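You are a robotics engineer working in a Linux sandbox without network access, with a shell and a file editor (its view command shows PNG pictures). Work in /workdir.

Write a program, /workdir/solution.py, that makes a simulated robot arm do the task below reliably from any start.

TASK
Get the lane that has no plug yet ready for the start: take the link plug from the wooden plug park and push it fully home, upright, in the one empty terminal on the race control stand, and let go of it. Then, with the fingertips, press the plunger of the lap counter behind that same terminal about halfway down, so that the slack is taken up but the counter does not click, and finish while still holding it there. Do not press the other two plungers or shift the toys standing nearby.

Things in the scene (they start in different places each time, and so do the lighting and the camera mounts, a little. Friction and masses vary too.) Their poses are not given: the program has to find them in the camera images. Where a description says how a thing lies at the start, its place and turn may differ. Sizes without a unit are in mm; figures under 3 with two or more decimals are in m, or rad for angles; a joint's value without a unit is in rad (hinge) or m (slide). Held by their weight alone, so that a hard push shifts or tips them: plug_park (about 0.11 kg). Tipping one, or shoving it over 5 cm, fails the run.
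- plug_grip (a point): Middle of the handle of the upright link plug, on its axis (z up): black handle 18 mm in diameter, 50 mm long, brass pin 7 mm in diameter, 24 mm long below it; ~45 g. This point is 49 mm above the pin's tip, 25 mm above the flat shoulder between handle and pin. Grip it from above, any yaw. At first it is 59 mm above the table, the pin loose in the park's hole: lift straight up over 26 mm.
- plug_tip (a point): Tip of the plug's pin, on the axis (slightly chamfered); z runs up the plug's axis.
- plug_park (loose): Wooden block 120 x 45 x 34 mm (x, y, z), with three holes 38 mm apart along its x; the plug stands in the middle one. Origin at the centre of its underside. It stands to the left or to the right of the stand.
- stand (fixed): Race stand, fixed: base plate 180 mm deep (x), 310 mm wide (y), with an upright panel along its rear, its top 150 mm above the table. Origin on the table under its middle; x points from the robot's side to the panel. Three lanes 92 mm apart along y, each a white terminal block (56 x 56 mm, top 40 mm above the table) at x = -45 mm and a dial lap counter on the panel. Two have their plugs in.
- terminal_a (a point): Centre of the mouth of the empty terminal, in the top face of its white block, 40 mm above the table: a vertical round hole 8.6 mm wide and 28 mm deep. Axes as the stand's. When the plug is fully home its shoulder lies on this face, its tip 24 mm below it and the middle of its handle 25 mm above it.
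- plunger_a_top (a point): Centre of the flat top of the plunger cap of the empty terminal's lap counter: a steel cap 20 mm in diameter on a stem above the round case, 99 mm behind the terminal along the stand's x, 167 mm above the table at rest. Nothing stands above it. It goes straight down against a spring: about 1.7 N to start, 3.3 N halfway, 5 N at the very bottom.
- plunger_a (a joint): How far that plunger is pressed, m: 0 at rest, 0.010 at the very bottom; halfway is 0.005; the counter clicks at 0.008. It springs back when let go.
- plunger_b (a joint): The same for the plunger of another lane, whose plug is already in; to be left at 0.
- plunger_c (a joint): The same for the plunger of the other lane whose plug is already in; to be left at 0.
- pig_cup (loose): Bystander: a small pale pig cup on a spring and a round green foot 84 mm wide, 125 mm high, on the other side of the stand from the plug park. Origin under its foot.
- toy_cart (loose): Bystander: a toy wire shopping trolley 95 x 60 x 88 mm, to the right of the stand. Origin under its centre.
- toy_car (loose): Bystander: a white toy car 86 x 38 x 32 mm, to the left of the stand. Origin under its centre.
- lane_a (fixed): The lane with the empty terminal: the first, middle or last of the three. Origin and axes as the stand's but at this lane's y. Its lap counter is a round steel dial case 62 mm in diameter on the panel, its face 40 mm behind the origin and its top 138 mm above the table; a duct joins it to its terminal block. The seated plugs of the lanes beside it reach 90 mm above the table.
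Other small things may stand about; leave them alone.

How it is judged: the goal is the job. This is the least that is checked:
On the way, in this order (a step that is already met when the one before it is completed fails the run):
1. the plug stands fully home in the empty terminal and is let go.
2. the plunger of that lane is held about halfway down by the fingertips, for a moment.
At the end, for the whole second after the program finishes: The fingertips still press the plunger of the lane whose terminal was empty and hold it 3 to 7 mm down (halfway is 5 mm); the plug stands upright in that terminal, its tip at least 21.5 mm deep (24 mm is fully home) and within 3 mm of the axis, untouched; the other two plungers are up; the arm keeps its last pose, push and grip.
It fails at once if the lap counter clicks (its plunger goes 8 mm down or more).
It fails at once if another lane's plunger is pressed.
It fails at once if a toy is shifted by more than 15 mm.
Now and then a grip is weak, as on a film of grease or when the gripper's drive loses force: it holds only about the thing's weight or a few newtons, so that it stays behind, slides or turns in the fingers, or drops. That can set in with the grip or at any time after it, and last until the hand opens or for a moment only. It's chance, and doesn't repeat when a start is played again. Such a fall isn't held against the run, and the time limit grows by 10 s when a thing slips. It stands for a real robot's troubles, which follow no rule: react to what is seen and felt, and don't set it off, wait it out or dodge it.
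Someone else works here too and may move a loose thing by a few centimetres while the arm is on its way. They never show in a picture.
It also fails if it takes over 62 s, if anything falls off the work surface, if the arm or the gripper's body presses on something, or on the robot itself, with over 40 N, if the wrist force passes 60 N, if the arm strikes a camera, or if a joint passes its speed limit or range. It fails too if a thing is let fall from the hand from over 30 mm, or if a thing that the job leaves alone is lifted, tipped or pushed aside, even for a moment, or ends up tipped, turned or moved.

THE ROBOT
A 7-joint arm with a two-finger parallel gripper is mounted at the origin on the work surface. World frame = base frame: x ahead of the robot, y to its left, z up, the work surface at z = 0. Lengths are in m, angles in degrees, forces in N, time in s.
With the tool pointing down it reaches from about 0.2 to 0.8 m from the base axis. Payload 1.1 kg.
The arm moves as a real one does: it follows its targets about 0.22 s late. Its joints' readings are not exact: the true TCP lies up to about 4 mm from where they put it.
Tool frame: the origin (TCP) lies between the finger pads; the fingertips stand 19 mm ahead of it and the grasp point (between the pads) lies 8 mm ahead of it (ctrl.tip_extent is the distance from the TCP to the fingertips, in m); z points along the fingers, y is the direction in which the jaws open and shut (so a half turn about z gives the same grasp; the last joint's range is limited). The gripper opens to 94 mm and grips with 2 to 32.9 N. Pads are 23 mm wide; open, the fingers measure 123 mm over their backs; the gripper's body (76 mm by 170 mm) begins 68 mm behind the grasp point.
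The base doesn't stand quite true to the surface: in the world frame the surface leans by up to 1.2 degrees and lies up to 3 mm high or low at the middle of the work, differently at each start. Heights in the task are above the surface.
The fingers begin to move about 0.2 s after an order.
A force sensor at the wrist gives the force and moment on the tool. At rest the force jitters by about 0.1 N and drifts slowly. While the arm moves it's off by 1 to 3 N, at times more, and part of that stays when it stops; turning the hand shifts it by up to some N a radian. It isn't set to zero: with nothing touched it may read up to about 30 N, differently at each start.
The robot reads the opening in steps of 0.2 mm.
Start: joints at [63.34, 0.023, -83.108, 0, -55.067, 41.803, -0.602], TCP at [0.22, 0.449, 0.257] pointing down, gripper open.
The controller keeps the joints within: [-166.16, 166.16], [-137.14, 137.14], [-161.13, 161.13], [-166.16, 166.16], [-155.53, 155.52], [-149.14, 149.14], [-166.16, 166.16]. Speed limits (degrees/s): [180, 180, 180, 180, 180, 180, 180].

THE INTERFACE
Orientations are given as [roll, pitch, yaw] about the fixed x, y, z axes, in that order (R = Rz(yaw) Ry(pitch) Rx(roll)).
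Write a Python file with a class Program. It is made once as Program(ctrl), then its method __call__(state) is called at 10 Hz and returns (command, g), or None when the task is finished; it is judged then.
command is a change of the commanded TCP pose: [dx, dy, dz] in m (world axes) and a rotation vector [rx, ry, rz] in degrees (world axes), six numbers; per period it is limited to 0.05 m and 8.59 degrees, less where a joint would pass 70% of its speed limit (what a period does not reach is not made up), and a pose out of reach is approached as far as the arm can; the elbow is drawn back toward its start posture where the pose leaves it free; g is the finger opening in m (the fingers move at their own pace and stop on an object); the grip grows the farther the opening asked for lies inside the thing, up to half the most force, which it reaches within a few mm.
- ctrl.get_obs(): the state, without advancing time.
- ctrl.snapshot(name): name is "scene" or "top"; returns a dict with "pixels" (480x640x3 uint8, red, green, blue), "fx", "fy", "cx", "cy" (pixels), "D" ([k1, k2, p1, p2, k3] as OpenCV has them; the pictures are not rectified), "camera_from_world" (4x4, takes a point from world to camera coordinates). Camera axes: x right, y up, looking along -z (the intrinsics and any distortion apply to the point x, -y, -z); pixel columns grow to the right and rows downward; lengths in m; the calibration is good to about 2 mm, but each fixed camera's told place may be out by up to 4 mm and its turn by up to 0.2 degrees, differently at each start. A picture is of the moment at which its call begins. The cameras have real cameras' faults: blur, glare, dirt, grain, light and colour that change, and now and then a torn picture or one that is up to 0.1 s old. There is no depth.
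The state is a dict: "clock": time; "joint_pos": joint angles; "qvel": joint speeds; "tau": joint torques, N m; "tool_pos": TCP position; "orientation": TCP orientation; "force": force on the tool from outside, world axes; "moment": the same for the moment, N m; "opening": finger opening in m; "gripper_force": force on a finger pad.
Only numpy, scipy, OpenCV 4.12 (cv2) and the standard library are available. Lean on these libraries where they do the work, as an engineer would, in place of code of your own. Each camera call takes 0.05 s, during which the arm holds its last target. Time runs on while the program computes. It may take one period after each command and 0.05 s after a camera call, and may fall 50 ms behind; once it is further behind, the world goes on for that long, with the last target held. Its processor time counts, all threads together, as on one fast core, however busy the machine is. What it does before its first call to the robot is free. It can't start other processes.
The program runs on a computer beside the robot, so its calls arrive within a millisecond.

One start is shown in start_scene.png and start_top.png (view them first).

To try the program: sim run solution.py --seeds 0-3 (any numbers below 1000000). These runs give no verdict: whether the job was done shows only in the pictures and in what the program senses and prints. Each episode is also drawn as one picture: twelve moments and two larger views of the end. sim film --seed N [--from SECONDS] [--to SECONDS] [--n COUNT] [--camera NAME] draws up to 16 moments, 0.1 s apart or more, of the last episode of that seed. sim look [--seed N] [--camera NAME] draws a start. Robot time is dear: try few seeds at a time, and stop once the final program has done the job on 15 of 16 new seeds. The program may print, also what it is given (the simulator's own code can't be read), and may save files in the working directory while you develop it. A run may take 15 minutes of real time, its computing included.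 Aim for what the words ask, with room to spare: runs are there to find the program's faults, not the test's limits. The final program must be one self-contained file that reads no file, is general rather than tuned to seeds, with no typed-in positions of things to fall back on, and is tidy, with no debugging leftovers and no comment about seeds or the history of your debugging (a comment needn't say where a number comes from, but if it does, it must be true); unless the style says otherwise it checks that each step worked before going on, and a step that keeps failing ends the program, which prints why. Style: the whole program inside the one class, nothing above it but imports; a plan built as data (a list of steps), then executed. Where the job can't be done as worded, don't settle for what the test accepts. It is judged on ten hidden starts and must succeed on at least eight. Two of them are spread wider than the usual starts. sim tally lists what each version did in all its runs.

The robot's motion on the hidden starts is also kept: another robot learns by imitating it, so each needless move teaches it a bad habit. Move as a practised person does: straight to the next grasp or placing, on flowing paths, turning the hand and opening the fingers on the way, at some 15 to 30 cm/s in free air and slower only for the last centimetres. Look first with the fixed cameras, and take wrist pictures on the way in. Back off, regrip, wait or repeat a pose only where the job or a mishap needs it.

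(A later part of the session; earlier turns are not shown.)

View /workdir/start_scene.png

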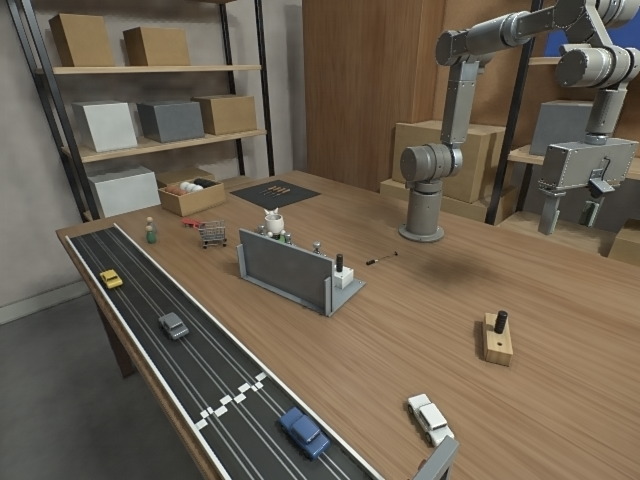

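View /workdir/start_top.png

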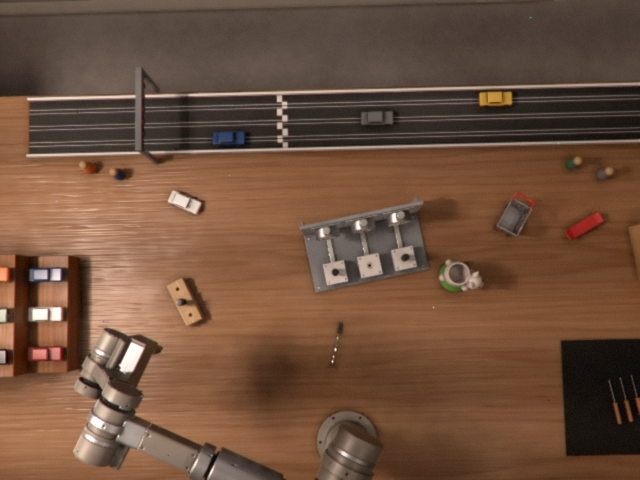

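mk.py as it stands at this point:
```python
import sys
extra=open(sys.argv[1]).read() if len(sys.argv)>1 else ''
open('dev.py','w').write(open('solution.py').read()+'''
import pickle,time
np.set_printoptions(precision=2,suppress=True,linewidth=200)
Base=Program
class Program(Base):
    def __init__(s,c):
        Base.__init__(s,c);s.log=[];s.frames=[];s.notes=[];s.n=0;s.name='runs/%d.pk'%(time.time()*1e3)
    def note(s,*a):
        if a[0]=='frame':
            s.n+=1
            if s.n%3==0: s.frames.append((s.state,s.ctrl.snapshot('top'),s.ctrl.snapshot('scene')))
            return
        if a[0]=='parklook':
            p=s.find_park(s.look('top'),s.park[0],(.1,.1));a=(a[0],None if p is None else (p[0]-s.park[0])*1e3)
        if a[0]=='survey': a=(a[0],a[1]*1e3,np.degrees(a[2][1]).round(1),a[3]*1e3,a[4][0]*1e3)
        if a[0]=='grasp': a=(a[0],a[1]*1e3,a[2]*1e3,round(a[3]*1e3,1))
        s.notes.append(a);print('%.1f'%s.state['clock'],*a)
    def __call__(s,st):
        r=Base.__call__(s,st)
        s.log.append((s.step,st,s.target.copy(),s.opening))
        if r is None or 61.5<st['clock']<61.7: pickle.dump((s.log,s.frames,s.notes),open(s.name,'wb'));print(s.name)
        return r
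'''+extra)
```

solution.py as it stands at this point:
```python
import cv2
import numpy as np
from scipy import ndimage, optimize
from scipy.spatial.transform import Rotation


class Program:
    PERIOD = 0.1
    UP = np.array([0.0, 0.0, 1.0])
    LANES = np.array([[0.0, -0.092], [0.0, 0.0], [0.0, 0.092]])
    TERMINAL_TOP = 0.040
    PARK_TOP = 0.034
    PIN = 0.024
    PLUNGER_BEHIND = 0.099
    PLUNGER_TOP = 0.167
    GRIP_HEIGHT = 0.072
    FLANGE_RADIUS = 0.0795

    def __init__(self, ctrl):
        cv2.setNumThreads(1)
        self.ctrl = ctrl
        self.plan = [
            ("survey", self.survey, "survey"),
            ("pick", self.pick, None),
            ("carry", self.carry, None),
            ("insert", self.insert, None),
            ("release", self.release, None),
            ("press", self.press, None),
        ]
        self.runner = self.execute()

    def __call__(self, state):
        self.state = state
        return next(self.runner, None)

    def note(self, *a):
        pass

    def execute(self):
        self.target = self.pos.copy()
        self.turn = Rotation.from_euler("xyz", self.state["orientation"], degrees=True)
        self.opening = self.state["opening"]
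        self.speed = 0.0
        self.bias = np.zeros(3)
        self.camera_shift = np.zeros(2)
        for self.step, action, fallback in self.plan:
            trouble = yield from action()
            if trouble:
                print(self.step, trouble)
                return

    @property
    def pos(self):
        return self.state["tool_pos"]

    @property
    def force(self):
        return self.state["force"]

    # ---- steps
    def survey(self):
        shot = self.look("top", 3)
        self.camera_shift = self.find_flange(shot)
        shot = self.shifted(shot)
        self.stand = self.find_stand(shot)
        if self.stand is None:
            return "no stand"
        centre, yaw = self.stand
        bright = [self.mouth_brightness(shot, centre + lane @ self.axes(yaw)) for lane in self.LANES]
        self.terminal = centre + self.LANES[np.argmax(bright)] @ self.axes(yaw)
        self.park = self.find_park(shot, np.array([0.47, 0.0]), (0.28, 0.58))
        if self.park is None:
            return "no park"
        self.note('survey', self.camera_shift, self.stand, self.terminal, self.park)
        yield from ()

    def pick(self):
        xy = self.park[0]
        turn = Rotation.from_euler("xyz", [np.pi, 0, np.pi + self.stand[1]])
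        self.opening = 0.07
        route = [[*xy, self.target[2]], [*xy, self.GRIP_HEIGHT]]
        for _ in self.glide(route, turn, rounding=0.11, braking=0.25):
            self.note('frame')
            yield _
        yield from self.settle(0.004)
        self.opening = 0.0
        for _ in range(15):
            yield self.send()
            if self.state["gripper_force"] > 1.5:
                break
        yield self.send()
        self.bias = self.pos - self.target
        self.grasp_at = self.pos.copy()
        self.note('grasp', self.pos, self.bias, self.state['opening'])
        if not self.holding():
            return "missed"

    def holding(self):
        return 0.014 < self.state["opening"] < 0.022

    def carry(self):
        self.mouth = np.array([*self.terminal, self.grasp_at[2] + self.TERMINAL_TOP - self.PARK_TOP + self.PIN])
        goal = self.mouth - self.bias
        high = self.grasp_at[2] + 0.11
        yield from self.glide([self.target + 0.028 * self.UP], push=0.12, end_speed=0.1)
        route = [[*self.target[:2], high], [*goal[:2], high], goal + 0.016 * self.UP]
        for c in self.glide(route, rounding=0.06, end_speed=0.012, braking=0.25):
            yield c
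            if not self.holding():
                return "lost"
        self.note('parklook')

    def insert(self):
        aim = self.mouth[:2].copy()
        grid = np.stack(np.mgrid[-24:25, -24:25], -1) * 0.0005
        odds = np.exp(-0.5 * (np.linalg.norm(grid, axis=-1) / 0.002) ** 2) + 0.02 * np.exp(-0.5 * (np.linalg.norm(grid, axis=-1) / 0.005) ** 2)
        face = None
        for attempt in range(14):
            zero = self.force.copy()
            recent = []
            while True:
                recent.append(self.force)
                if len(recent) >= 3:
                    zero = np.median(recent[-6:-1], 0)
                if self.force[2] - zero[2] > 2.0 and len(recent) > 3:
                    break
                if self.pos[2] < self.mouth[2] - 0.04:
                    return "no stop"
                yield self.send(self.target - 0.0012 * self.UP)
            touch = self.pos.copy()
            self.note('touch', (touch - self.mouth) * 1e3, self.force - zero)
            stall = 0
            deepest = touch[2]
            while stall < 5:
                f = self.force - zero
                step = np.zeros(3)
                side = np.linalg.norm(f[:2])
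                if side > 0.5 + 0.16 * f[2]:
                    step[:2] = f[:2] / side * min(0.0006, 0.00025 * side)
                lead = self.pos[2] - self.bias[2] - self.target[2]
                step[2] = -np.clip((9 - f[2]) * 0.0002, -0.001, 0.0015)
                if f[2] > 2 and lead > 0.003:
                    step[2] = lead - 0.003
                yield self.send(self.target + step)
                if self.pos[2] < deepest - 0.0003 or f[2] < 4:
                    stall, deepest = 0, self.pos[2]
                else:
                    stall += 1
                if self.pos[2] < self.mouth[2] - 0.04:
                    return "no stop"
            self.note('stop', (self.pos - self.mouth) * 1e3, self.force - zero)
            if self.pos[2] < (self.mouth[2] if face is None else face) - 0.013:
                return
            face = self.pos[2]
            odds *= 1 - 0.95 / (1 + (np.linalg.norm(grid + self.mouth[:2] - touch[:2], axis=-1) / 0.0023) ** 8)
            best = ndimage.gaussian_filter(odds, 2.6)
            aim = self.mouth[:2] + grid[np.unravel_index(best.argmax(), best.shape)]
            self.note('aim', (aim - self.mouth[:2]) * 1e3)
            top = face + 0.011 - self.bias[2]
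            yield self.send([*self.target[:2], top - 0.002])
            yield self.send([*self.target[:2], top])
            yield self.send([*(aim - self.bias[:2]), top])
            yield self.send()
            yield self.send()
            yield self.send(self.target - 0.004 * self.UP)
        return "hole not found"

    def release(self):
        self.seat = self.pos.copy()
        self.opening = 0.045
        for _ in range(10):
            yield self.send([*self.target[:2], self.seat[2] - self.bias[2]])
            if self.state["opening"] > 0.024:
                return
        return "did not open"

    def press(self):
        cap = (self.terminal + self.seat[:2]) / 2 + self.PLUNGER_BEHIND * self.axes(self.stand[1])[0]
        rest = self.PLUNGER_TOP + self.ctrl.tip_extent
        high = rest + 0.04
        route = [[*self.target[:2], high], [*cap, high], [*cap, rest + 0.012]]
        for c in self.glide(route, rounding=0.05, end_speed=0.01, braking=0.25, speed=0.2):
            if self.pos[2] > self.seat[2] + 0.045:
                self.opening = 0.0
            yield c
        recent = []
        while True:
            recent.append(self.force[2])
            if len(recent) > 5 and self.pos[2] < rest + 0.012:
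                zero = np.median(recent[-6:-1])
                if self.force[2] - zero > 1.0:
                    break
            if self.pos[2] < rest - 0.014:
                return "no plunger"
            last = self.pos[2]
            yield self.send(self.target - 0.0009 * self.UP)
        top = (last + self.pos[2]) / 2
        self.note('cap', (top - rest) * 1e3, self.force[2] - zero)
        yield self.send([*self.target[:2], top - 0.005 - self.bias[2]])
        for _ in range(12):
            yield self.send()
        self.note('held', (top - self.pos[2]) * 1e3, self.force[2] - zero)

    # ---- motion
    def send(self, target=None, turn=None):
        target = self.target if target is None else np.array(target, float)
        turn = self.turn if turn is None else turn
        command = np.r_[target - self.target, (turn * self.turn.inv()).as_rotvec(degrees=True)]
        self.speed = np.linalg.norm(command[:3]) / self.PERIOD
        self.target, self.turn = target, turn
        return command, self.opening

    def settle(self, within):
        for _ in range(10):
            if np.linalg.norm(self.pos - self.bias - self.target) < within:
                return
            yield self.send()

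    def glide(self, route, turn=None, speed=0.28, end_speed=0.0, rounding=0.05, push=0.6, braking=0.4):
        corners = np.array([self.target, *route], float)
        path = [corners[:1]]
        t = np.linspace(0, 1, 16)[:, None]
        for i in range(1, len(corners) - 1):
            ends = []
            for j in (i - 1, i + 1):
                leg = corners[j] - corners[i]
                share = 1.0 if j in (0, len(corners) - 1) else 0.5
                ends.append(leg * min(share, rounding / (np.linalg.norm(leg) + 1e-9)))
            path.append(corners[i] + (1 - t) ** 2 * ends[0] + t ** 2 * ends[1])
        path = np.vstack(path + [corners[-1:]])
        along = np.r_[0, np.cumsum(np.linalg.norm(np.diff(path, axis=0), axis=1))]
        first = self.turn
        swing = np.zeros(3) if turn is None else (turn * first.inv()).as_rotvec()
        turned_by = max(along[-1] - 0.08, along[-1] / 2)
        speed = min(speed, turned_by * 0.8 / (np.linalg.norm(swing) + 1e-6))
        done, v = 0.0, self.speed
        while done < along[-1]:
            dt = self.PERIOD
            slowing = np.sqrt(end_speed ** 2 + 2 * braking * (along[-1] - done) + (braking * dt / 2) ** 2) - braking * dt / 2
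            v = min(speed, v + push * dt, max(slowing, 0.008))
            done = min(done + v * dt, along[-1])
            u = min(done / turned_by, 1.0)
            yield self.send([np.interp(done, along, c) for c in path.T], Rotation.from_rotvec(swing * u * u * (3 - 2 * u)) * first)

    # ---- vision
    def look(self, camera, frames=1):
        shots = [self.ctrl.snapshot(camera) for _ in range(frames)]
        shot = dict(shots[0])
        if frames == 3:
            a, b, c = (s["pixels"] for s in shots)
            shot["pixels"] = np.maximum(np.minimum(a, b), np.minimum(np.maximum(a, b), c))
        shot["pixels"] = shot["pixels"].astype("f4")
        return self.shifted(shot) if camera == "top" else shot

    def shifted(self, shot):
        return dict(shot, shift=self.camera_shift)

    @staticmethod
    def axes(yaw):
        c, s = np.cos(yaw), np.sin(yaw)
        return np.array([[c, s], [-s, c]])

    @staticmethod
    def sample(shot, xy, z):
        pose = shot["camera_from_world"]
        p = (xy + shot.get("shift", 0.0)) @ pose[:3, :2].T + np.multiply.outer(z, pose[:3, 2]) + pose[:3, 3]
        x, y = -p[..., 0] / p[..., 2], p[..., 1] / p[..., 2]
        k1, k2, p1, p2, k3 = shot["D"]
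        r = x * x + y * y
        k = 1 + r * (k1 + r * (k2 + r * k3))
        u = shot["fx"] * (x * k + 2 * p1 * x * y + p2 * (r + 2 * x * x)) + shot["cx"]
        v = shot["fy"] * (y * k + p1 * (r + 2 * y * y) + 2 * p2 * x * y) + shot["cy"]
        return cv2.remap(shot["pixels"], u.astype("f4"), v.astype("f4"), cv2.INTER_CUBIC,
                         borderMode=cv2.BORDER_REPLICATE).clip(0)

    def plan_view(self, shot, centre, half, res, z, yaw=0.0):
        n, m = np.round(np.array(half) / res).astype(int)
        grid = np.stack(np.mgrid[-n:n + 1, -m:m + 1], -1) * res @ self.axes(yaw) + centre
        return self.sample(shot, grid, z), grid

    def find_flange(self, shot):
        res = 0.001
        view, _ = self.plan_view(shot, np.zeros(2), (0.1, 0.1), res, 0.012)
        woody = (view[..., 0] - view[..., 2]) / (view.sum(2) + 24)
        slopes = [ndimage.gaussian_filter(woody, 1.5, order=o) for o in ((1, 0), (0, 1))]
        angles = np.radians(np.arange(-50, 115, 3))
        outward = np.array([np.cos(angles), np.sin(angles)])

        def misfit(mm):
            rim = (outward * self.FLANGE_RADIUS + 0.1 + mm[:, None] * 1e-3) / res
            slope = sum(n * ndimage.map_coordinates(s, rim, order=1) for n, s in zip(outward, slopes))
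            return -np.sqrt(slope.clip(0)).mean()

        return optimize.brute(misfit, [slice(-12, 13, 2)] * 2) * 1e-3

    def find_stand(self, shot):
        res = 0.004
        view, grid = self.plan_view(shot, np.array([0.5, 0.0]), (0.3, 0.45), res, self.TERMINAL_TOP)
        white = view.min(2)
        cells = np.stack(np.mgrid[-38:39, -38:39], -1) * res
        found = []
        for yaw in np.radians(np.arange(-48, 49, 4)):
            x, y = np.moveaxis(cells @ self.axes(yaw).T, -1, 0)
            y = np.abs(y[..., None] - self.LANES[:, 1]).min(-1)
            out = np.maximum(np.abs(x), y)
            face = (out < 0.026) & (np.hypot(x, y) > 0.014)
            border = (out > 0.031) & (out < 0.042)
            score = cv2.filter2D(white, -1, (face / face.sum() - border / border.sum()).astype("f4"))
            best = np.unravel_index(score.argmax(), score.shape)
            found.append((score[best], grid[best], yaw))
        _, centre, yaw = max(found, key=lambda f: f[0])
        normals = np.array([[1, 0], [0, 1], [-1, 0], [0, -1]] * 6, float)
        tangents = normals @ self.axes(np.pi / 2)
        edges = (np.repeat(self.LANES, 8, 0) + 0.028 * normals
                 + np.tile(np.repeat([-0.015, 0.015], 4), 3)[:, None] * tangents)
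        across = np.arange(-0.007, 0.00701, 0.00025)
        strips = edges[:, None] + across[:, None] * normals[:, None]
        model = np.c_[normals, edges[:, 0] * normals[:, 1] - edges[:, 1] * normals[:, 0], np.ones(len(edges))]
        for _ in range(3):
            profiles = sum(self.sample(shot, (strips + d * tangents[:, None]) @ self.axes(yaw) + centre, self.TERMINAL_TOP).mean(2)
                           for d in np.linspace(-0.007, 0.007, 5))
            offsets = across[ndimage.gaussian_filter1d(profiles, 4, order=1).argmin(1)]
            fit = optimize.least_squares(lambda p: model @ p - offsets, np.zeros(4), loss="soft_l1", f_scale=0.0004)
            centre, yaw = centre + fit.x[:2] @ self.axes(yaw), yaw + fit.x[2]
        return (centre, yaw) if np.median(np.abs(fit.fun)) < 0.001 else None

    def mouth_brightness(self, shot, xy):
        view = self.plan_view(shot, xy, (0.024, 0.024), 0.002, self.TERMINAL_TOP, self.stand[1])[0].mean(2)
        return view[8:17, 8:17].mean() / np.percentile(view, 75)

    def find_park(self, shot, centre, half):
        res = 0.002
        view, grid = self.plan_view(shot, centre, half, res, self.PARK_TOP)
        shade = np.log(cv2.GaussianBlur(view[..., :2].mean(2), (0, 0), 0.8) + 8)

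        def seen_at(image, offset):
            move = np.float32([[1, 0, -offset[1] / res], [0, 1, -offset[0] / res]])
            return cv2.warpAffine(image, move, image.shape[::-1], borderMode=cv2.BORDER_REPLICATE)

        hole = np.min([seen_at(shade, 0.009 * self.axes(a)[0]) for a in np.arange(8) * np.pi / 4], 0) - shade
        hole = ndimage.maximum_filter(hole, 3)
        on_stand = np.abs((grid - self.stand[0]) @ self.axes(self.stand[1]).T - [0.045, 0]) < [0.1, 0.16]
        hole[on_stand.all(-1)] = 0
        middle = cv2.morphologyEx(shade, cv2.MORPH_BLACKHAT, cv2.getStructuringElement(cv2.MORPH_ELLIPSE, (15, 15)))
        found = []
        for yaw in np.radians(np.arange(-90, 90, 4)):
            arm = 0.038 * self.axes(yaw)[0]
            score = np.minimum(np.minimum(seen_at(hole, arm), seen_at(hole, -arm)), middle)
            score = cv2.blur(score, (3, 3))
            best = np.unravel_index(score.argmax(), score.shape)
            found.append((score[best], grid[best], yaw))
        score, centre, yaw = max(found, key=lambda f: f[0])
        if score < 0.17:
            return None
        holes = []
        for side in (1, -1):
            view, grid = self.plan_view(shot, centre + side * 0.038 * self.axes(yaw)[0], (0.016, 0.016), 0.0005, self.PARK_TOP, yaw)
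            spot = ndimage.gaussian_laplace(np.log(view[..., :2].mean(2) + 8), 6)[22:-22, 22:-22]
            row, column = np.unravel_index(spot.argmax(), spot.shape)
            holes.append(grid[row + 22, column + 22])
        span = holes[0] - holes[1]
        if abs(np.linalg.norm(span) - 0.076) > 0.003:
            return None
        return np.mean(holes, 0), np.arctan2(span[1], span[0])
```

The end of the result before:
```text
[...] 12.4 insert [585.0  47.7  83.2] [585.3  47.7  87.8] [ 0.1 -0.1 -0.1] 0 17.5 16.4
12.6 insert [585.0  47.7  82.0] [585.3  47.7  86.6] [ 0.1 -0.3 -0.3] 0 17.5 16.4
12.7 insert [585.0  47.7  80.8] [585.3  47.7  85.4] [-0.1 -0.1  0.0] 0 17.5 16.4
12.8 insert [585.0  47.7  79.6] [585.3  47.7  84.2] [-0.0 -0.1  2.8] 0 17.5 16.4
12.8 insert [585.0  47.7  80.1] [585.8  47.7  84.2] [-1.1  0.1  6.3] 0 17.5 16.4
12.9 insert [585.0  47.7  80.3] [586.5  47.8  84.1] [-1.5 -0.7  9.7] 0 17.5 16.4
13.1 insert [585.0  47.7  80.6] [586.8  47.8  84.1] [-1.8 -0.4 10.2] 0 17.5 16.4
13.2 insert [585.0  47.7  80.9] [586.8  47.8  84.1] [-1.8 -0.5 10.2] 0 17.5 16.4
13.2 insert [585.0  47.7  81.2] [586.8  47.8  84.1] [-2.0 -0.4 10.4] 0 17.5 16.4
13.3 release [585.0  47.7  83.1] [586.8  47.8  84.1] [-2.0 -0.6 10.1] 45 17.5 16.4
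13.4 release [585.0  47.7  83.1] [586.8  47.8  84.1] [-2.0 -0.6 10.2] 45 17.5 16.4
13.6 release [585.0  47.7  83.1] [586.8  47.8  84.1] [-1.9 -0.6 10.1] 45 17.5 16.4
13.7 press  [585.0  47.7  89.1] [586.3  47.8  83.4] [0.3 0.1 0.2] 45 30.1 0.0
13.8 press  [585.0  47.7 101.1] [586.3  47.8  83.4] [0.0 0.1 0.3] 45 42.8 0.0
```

```bash
cd /workdir; python3 - <<'E'
s=open('solution.py').read()
s=s.replace("""        yield from self.glide([self.target + 0.028 * self.UP], push=0.12, end_speed=0.1)
""","""        foot = self.target.copy()
        outward = np.array([*foot[:2], 0]) / np.linalg.norm(foot[:2])
        for rise, out in ((3, 1.0), (7, 2.0), (12, 2.0), (19, 0.5), (28, 0.0)):
            yield self.send(foot + (rise * self.UP + out * outward) * 1e-3)
""")
s=s.replace("side > 0.5 + 0.16 * f[2]","side > 0.5 + 0.25 * f[2]")
s=s.replace("""                    stall += 1
""","""                    stall += 1
                if f[2] > 5 and self.pos[2] < (self.mouth[2] if face is None else face) - 0.013:
                    break
""")
open('solution.py','w').write(s)
E
python3 mk.py; sim run dev.py --seeds 4-11 | grep -v drawn | tee o.txt
cat > tr.py <<'E'
import pickle,numpy as np,sys,re
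from solution import Program
np.set_printoptions(precision=1,suppress=True,linewidth=250)
for f in re.findall(r'runs/\d+.pk',open('o.txt').read()):
    log,fr,notes=pickle.load(open(f,'rb'));n=notes[0]
    p=Program(None);p.camera_shift=n[1]/1e3;p.stand=(n[3]/1e3,np.radians(n[2]));pk=n[4]/1e3
    p.stand=(np.array([2,2.]),0)
    out=[]
    for st,top,sc in fr:
        top=p.shifted(dict(top,pixels=top['pixels'].astype('f4')));r=p.find_park(top,pk,(.1,.1))
        out.append('%.1fs d%.0f z%.0f %s'%(st['clock'],np.linalg.norm(st['tool_pos'][:2]-pk)*1e3,st['tool_pos'][2]*1e3,'-' if r is None else ((r[0]-pk)*1e3).round()))
    print(f,' | '.join(out))
    c=[(s['tool_pos'],s['force']) for t,s,_,_ in log if t=='carry'][:10];r=c[0][0][:2]/np.linalg.norm(c[0][0][:2])
    print('   lift',np.array([(a-c[0][0])[:2]@r for a,_ in c])*1e3,np.array([(a-c[0][0])[2] for a,_ in c])*1e3,np.array([(b-c[0][1])[2] for _,b in c]))
E
python3 tr.py
```

```text
seed 4: ran (16.55 s, 0.15 s of it while the program computed)
  peaks (forces smoothed over 0.04 s; joint_speed as a share of its limit): {'wrist_N': 9.19, 'joint_speed': 0.24}
  printed:
    0.0 survey [-2.45  1.97] -12.2 [472.59 -58.43] [390.42 298.8 ]
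    4.4 grasp [390.69 299.26  72.93] [0.27 0.47 0.93] 17.5
    7.2 parklook [-0.69 -0.58]
    9.1 touch [ 0.59 -0.11 -2.33] [-0.55  1.28  5.5 ]
    10.8 stop [  1.51   2.73 -23.91] [-2.35 -3.15  8.83]
    13.9 cap 4.520473111119305 1.82292112318933
    15.2 held 5.137150667719526 3.2936731304996245
    runs/1799216834266.pk
seed 5: ran (18.55 s, 0.15 s of it while the program computed)
  peaks (forces smoothed over 0.04 s; joint_speed as a share of its limit): {'wrist_N': 11.07, 'joint_speed': 0.28}
  printed:
    0.0 survey [1.88 2.8 ] -6.5 [551.18 138.18] [ 338.08 -358.75]
    6.5 grasp [ 338.47 -358.44   72.98] [0.39 0.31 0.98] 17.5
    9.9 parklook [-0.67  1.18]
    11.1 touch [0.17 0.18 5.76] [-0.31  0.21  2.94]
    12.7 stop [  1.19   1.63 -15.53] [-1.67 -1.03 10.43]
    15.9 cap 3.65519702511663 1.7899200273273126
    17.2 held 5.106127245161074 3.5305520817992533
    runs/1799216834497.pk
seed 6: ran (19.04 s, 0.14 s of it while the program computed)
  peaks (forces smoothed over 0.04 s; joint_speed as a share of its limit): {'wrist_N': 14.21, 'joint_speed': 0.22}
  printed:
    0.0 survey [-1.45 -4.46] -3.4 [538.9  162.87] [ 479.89 -269.45]
    6.3 grasp [ 480.45 -269.07   72.99] [0.56 0.38 0.99] 17.7
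    9.3 parklook [-0.13  2.95]
    10.9 touch [ 0.03  0.07 -0.15] [-0.55 -0.44  4.14]
    13.0 stop [  3.11  -3.14 -23.64] [-2.97 -0.49 13.27]
    16.4 cap 2.842404187603953 1.9110254068742147
    17.7 held 5.113909955208107 3.3256778331053067
    runs/1799216834279.pk
seed 7: ran (17.65 s, 0.15 s of it while the program computed)
  peaks (forces smoothed over 0.04 s; joint_speed as a share of its limit): {'wrist_N': 15.2, 'joint_speed': 0.26}
  printed:
    0.0 survey [ 1.47 -2.45] -7.8 [524.03 -27.43] [467.16 419.04]
    4.3 grasp [467.72 419.5   73.  ] [0.56 0.45 1.  ] 17.5
    7.4 parklook [-0.48  2.63]
    11.7 touch [ -0.31  -0.26 -31.21] [-1.73 -0.88  7.16]
    11.8 stop [ -0.22  -0.28 -31.26] [-3.02 -1.14 11.46]
    15.1 cap 4.528297184673846 1.7678580654823501
    16.4 held 5.124756042311329 3.08370474428264
    runs/1799216834500.pk
seed 8: ran (20.73 s, 0.13 s of it while the program computed)
  peaks (forces smoothed over 0.04 s; joint_speed as a share of its limit): {'wrist_N': 11.11, 'joint_speed': 0.23}
  printed:
    0.0 survey [1.8 0.8] 8.2 [496.78 166.5 ] [ 508.61 -434.36]
    7.1 grasp [ 509.13 -434.16   72.94] [0.53 0.2  0.94] 17.5
    10.7 parklook [-0.73  0.79]
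    14.4 touch [ -0.04  -0.05 -25.54] [-1.01 -0.47  6.8 ]
    14.5 stop [  0.1   -0.02 -25.57] [-1.85 -0.82  9.57]
    18.1 cap 0.9374637951223008 1.6556725008574054
    19.4 held 5.107449606847947 3.4473149445481788
    runs/1799216861215.pk
seed 9: ran (16.73 s, 0.13 s of it while the program computed)
  peaks (forces smoothed over 0.04 s; joint_speed as a share of its limit): {'wrist_N': 9.89, 'joint_speed': 0.2}
  printed:
    0.0 survey [6.51 2.96] 7.8 [568.43 -14.25] [510.72 215.22]
    4.4 grasp [511.1  215.43  72.94] [0.38 0.21 0.94] 17.5
    6.7 parklook [-0.26 -0.24]
    10.2 touch [  0.02   0.16 -23.15] [-0.81  0.52  5.74]
    10.3 stop [  0.83   0.13 -23.19] [-0.93  0.21  7.74]
    14.1 cap -0.8604581419188462 1.8445249894510094
    15.4 held 5.062445477297284 3.498172891668708
    runs/1799216863476.pk
seed 10: ran (19.03 s, 0.13 s of it while the program computed)
  peaks (forces smoothed over 0.04 s; joint_speed as a share of its limit): {'wrist_N': 9.55, 'joint_speed': 0.29}
  printed:
    0.0 survey [0.95 2.58] -10.2 [585.77  24.54] [ 322.08 -322.75]
    6.4 grasp [ 322.49 -322.4    72.92] [0.41 0.34 0.92] 17.5
    9.4 parklook [-0.05  0.5 ]
    11.2 touch [ 0.07 -0.28 -2.9 ] [0.13 0.32 2.42]
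    12.8 stop [  1.31   1.61 -24.64] [-1.17 -0.09  7.89]
    16.4 cap 1.0069857165860285 1.9394131664663812
    17.7 held 5.124135533162794 3.3914123898003554
    runs/1799216866964.pk
seed 11: ran (17.35 s, 0.15 s of it while the program computed)
  peaks (forces smoothed over 0.04 s; joint_speed as a share of its limit): {'wrist_N': 12.86, 'joint_speed': 0.27}
  printed:
    0.0 survey [-4.04 -0.73] -13.3 [ 434.04 -194.4 ] [443.71 429.24]
    4.4 grasp [444.06 429.79  72.98] [0.35 0.55 0.98] 17.5
    8.1 parklook [-0.64 -1.07]
    9.7 touch [-0.14 -0.3   0.99] [-1.02  0.32  5.21]
    11.2 stop [ -1.17  -0.85 -20.56] [-1.81  0.98 10.9 ]
    14.8 cap 1.7165691097872915 1.4245324765874743
    16.1 held 5.141215675247224 3.2336569089966005
    runs/1799216867106.pk
8 run
runs/1799216834266.pk 0.5s d227 z257 [ 0. -0.] | 0.9s d192 z259 [ 0. -0.] | 1.3s d140 z258 [ 0. -0.] | 1.7s d88 z256 [ 0. -0.] | 2.1s d40 z243 - | 2.5s d9 z202 - | 2.9s d1 z148 - | 3.3s d1 z101 -
   lift [ 0.  -0.  -0.  -0.9 -1.  -1.2 -1.  -0.7 -0.5 -1.3] [ 0.   0.   0.   0.   1.8  6.4 15.2 27.2 43.4 63.8] [ 0.  -0.3 -0.2 -0.4 -0.5 -1.6 -1.2 -1.9 -2.3 -0.9]
runs/1799216834497.pk 0.5s d816 z257 [0. 0.] | 0.9s d779 z257 [0. 0.] | 1.3s d701 z258 [0. 0.] | 1.7s d618 z258 [ 0. -0.] | 2.1s d534 z258 [0. 0.] | 2.5s d450 z258 [0. 0.] | 2.9s d367 z257 [0. 0.] | 3.3s d285 z256 [0. 0.] | 3.7s d201 z256 [0. 0.] | 4.1s d118 z256 - | 4.5s d41 z232 - | 4.9s d3 z171 - | 5.3s d0 z115 - | 5.7s d1 z83 -
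   lift [ 0.  -0.  -0.  -0.9 -1.1 -1.3 -1.1 -0.7 -0.5 -1.3] [ 0.  -0.  -0.  -0.   1.8  6.4 15.1 27.2 43.3 63.7] [ 0.  -0.1  0.  -0.2 -0.9 -0.9 -0.6 -0.4 -0.2  0.3]
runs/1799216834279.pk 0.5s d764 z257 [0. 0.] | 0.9s d726 z257 [0. 0.] | 1.3s d649 z258 [0. 0.] | 1.7s d565 z258 [0. 0.] | 2.1s d482 z258 [0. 0.] | 2.5s d398 z258 [0. 0.] | 2.9s d315 z256 [0. 0.] | 3.3s d232 z256 [-0. -0.] | 3.7s d149 z257 - | 4.1s d66 z248 - | 4.5s d8 z198 - | 4.9s d1 z134 - | 5.3s d1 z93 -
   lift [ 0.  -0.  -0.  -0.9 -1.2 -1.4 -1.5 -1.1 -0.8 -1.4] [ 0.  -0.  -0.  -0.   1.8  5.8 14.2 26.6 43.  63.6] [ 0.  -0.1 -0.1 -0.6 -1.4 -1.1 -1.6 -1.  -1.4 -2. ]
runs/1799216834500.pk 0.5s d249 z257 [-0.  0.] | 0.9s d213 z258 [-0.  0.] | 1.3s d154 z258 [-0.  0.] | 1.7s d94 z256 [-0.  0.] | 2.1s d39 z237 - | 2.5s d5 z195 - | 2.9s d2 z134 - | 3.3s d1 z93 [-39.  57.]
   lift [ 0.  -0.  -0.  -0.6 -1.  -1.2 -1.8 -1.4 -1.  -2.3] [ 0.  -0.  -0.   0.   2.3  5.7 12.9 25.5 42.4 63.3] [ 0.  -0.1 -0.1 -1.1 -0.6 -0.9 -1.4 -0.4 -0.7 -1. ]
runs/1799216861215.pk 0.5s d929 z257 [0. 0.] | 0.9s d891 z257 [-0.  0.] | 1.3s d814 z258 [0. 0.] | 1.7s d731 z258 [0. 0.] | 2.1s d647 z258 [0. 0.] | 2.5s d563 z258 [0. 0.] | 2.9s d481 z256 [0. 0.] | 3.3s d398 z256 [0. 0.] | 3.7s d314 z257 [0. 0.] | 4.1s d230 z258 [0. 0.] | 4.5s d146 z258 - | 4.9s d63 z248 - | 5.3s d9 z195 - | 5.7s d1 z133 - | 6.1s d1 z92 -
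   lift [ 0.   0.   0.  -0.4 -0.9 -1.  -1.9 -1.6 -1.1 -2.6] [ 0.  -0.  -0.   0.1  2.7  5.9 12.3 24.8 42.1 63.2] [ 0.   0.4  0.8 -2.  -0.5 -1.4 -1.7 -0.9 -1.6 -0.4]
runs/1799216863476.pk 0.5s d373 z257 [ 0. -0.] | 0.9s d336 z258 [ 0. -0.] | 1.3s d259 z258 [ 0. -0.] | 1.7s d176 z257 [ 0. -0.] | 2.1s d93 z255 [ 0. -0.] | 2.5s d22 z221 - | 2.9s d2 z153 [ 8. 35.] | 3.3s d1 z105 -
   lift [ 0.   0.  -0.  -0.7 -0.7 -1.  -1.1 -0.8 -0.4 -0.3] [ 0.   0.  -0.   0.   1.9  6.  14.3 26.7 43.1 63.7] [ 0.   0.  -0.1  0.  -0.9 -1.1 -1.2 -1.2 -1.8 -1.4]
runs/1799216866964.pk 0.5s d778 z258 [-0.  0.] | 0.9s d741 z258 [0. 0.] | 1.3s d664 z258 [0. 0.] | 1.7s d580 z258 [ 1. -0.] | 2.1s d496 z258 [0. 0.] | 2.5s d413 z258 [0. 0.] | 2.9s d329 z258 [-0.  0.] | 3.3s d247 z256 [0. 0.] | 3.7s d164 z256 [0. 0.] | 4.1s d80 z251 [-1.  2.] | 4.5s d16 z210 - | 4.9s d0 z143 - | 5.3s d0 z98 -
   lift [ 0.   0.   0.  -1.1 -1.1 -1.2 -1.  -0.7 -0.4 -0.2] [ 0.   0.   0.   0.   1.9  6.8 15.6 27.5 43.5 63.9] [ 0.  -0.1 -0.2 -0.7 -0.7 -1.1 -1.4 -1.4 -2.3 -1.4]
runs/1799216867106.pk 0.5s d224 z258 [0. 0.] | 0.9s d190 z258 [0. 0.] | 1.3s d139 z258 [0. 0.] | 1.7s d88 z256 - | 2.1s d40 z239 - | 2.5s d8 z204 [0. 0.] | 2.9s d2 z152 - | 3.3s d1 z105 [52. 37.]
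   lift [ 0.   0.   0.  -0.5 -0.9 -1.1 -1.6 -1.3 -0.9 -2.7] [ 0.   0.  -0.   0.   2.2  5.7 13.1 25.7 42.6 63.4] [ 0.   0.1  0.1 -1.5 -1.4 -2.1 -2.  -1.2 -2.2 -1.4]
```

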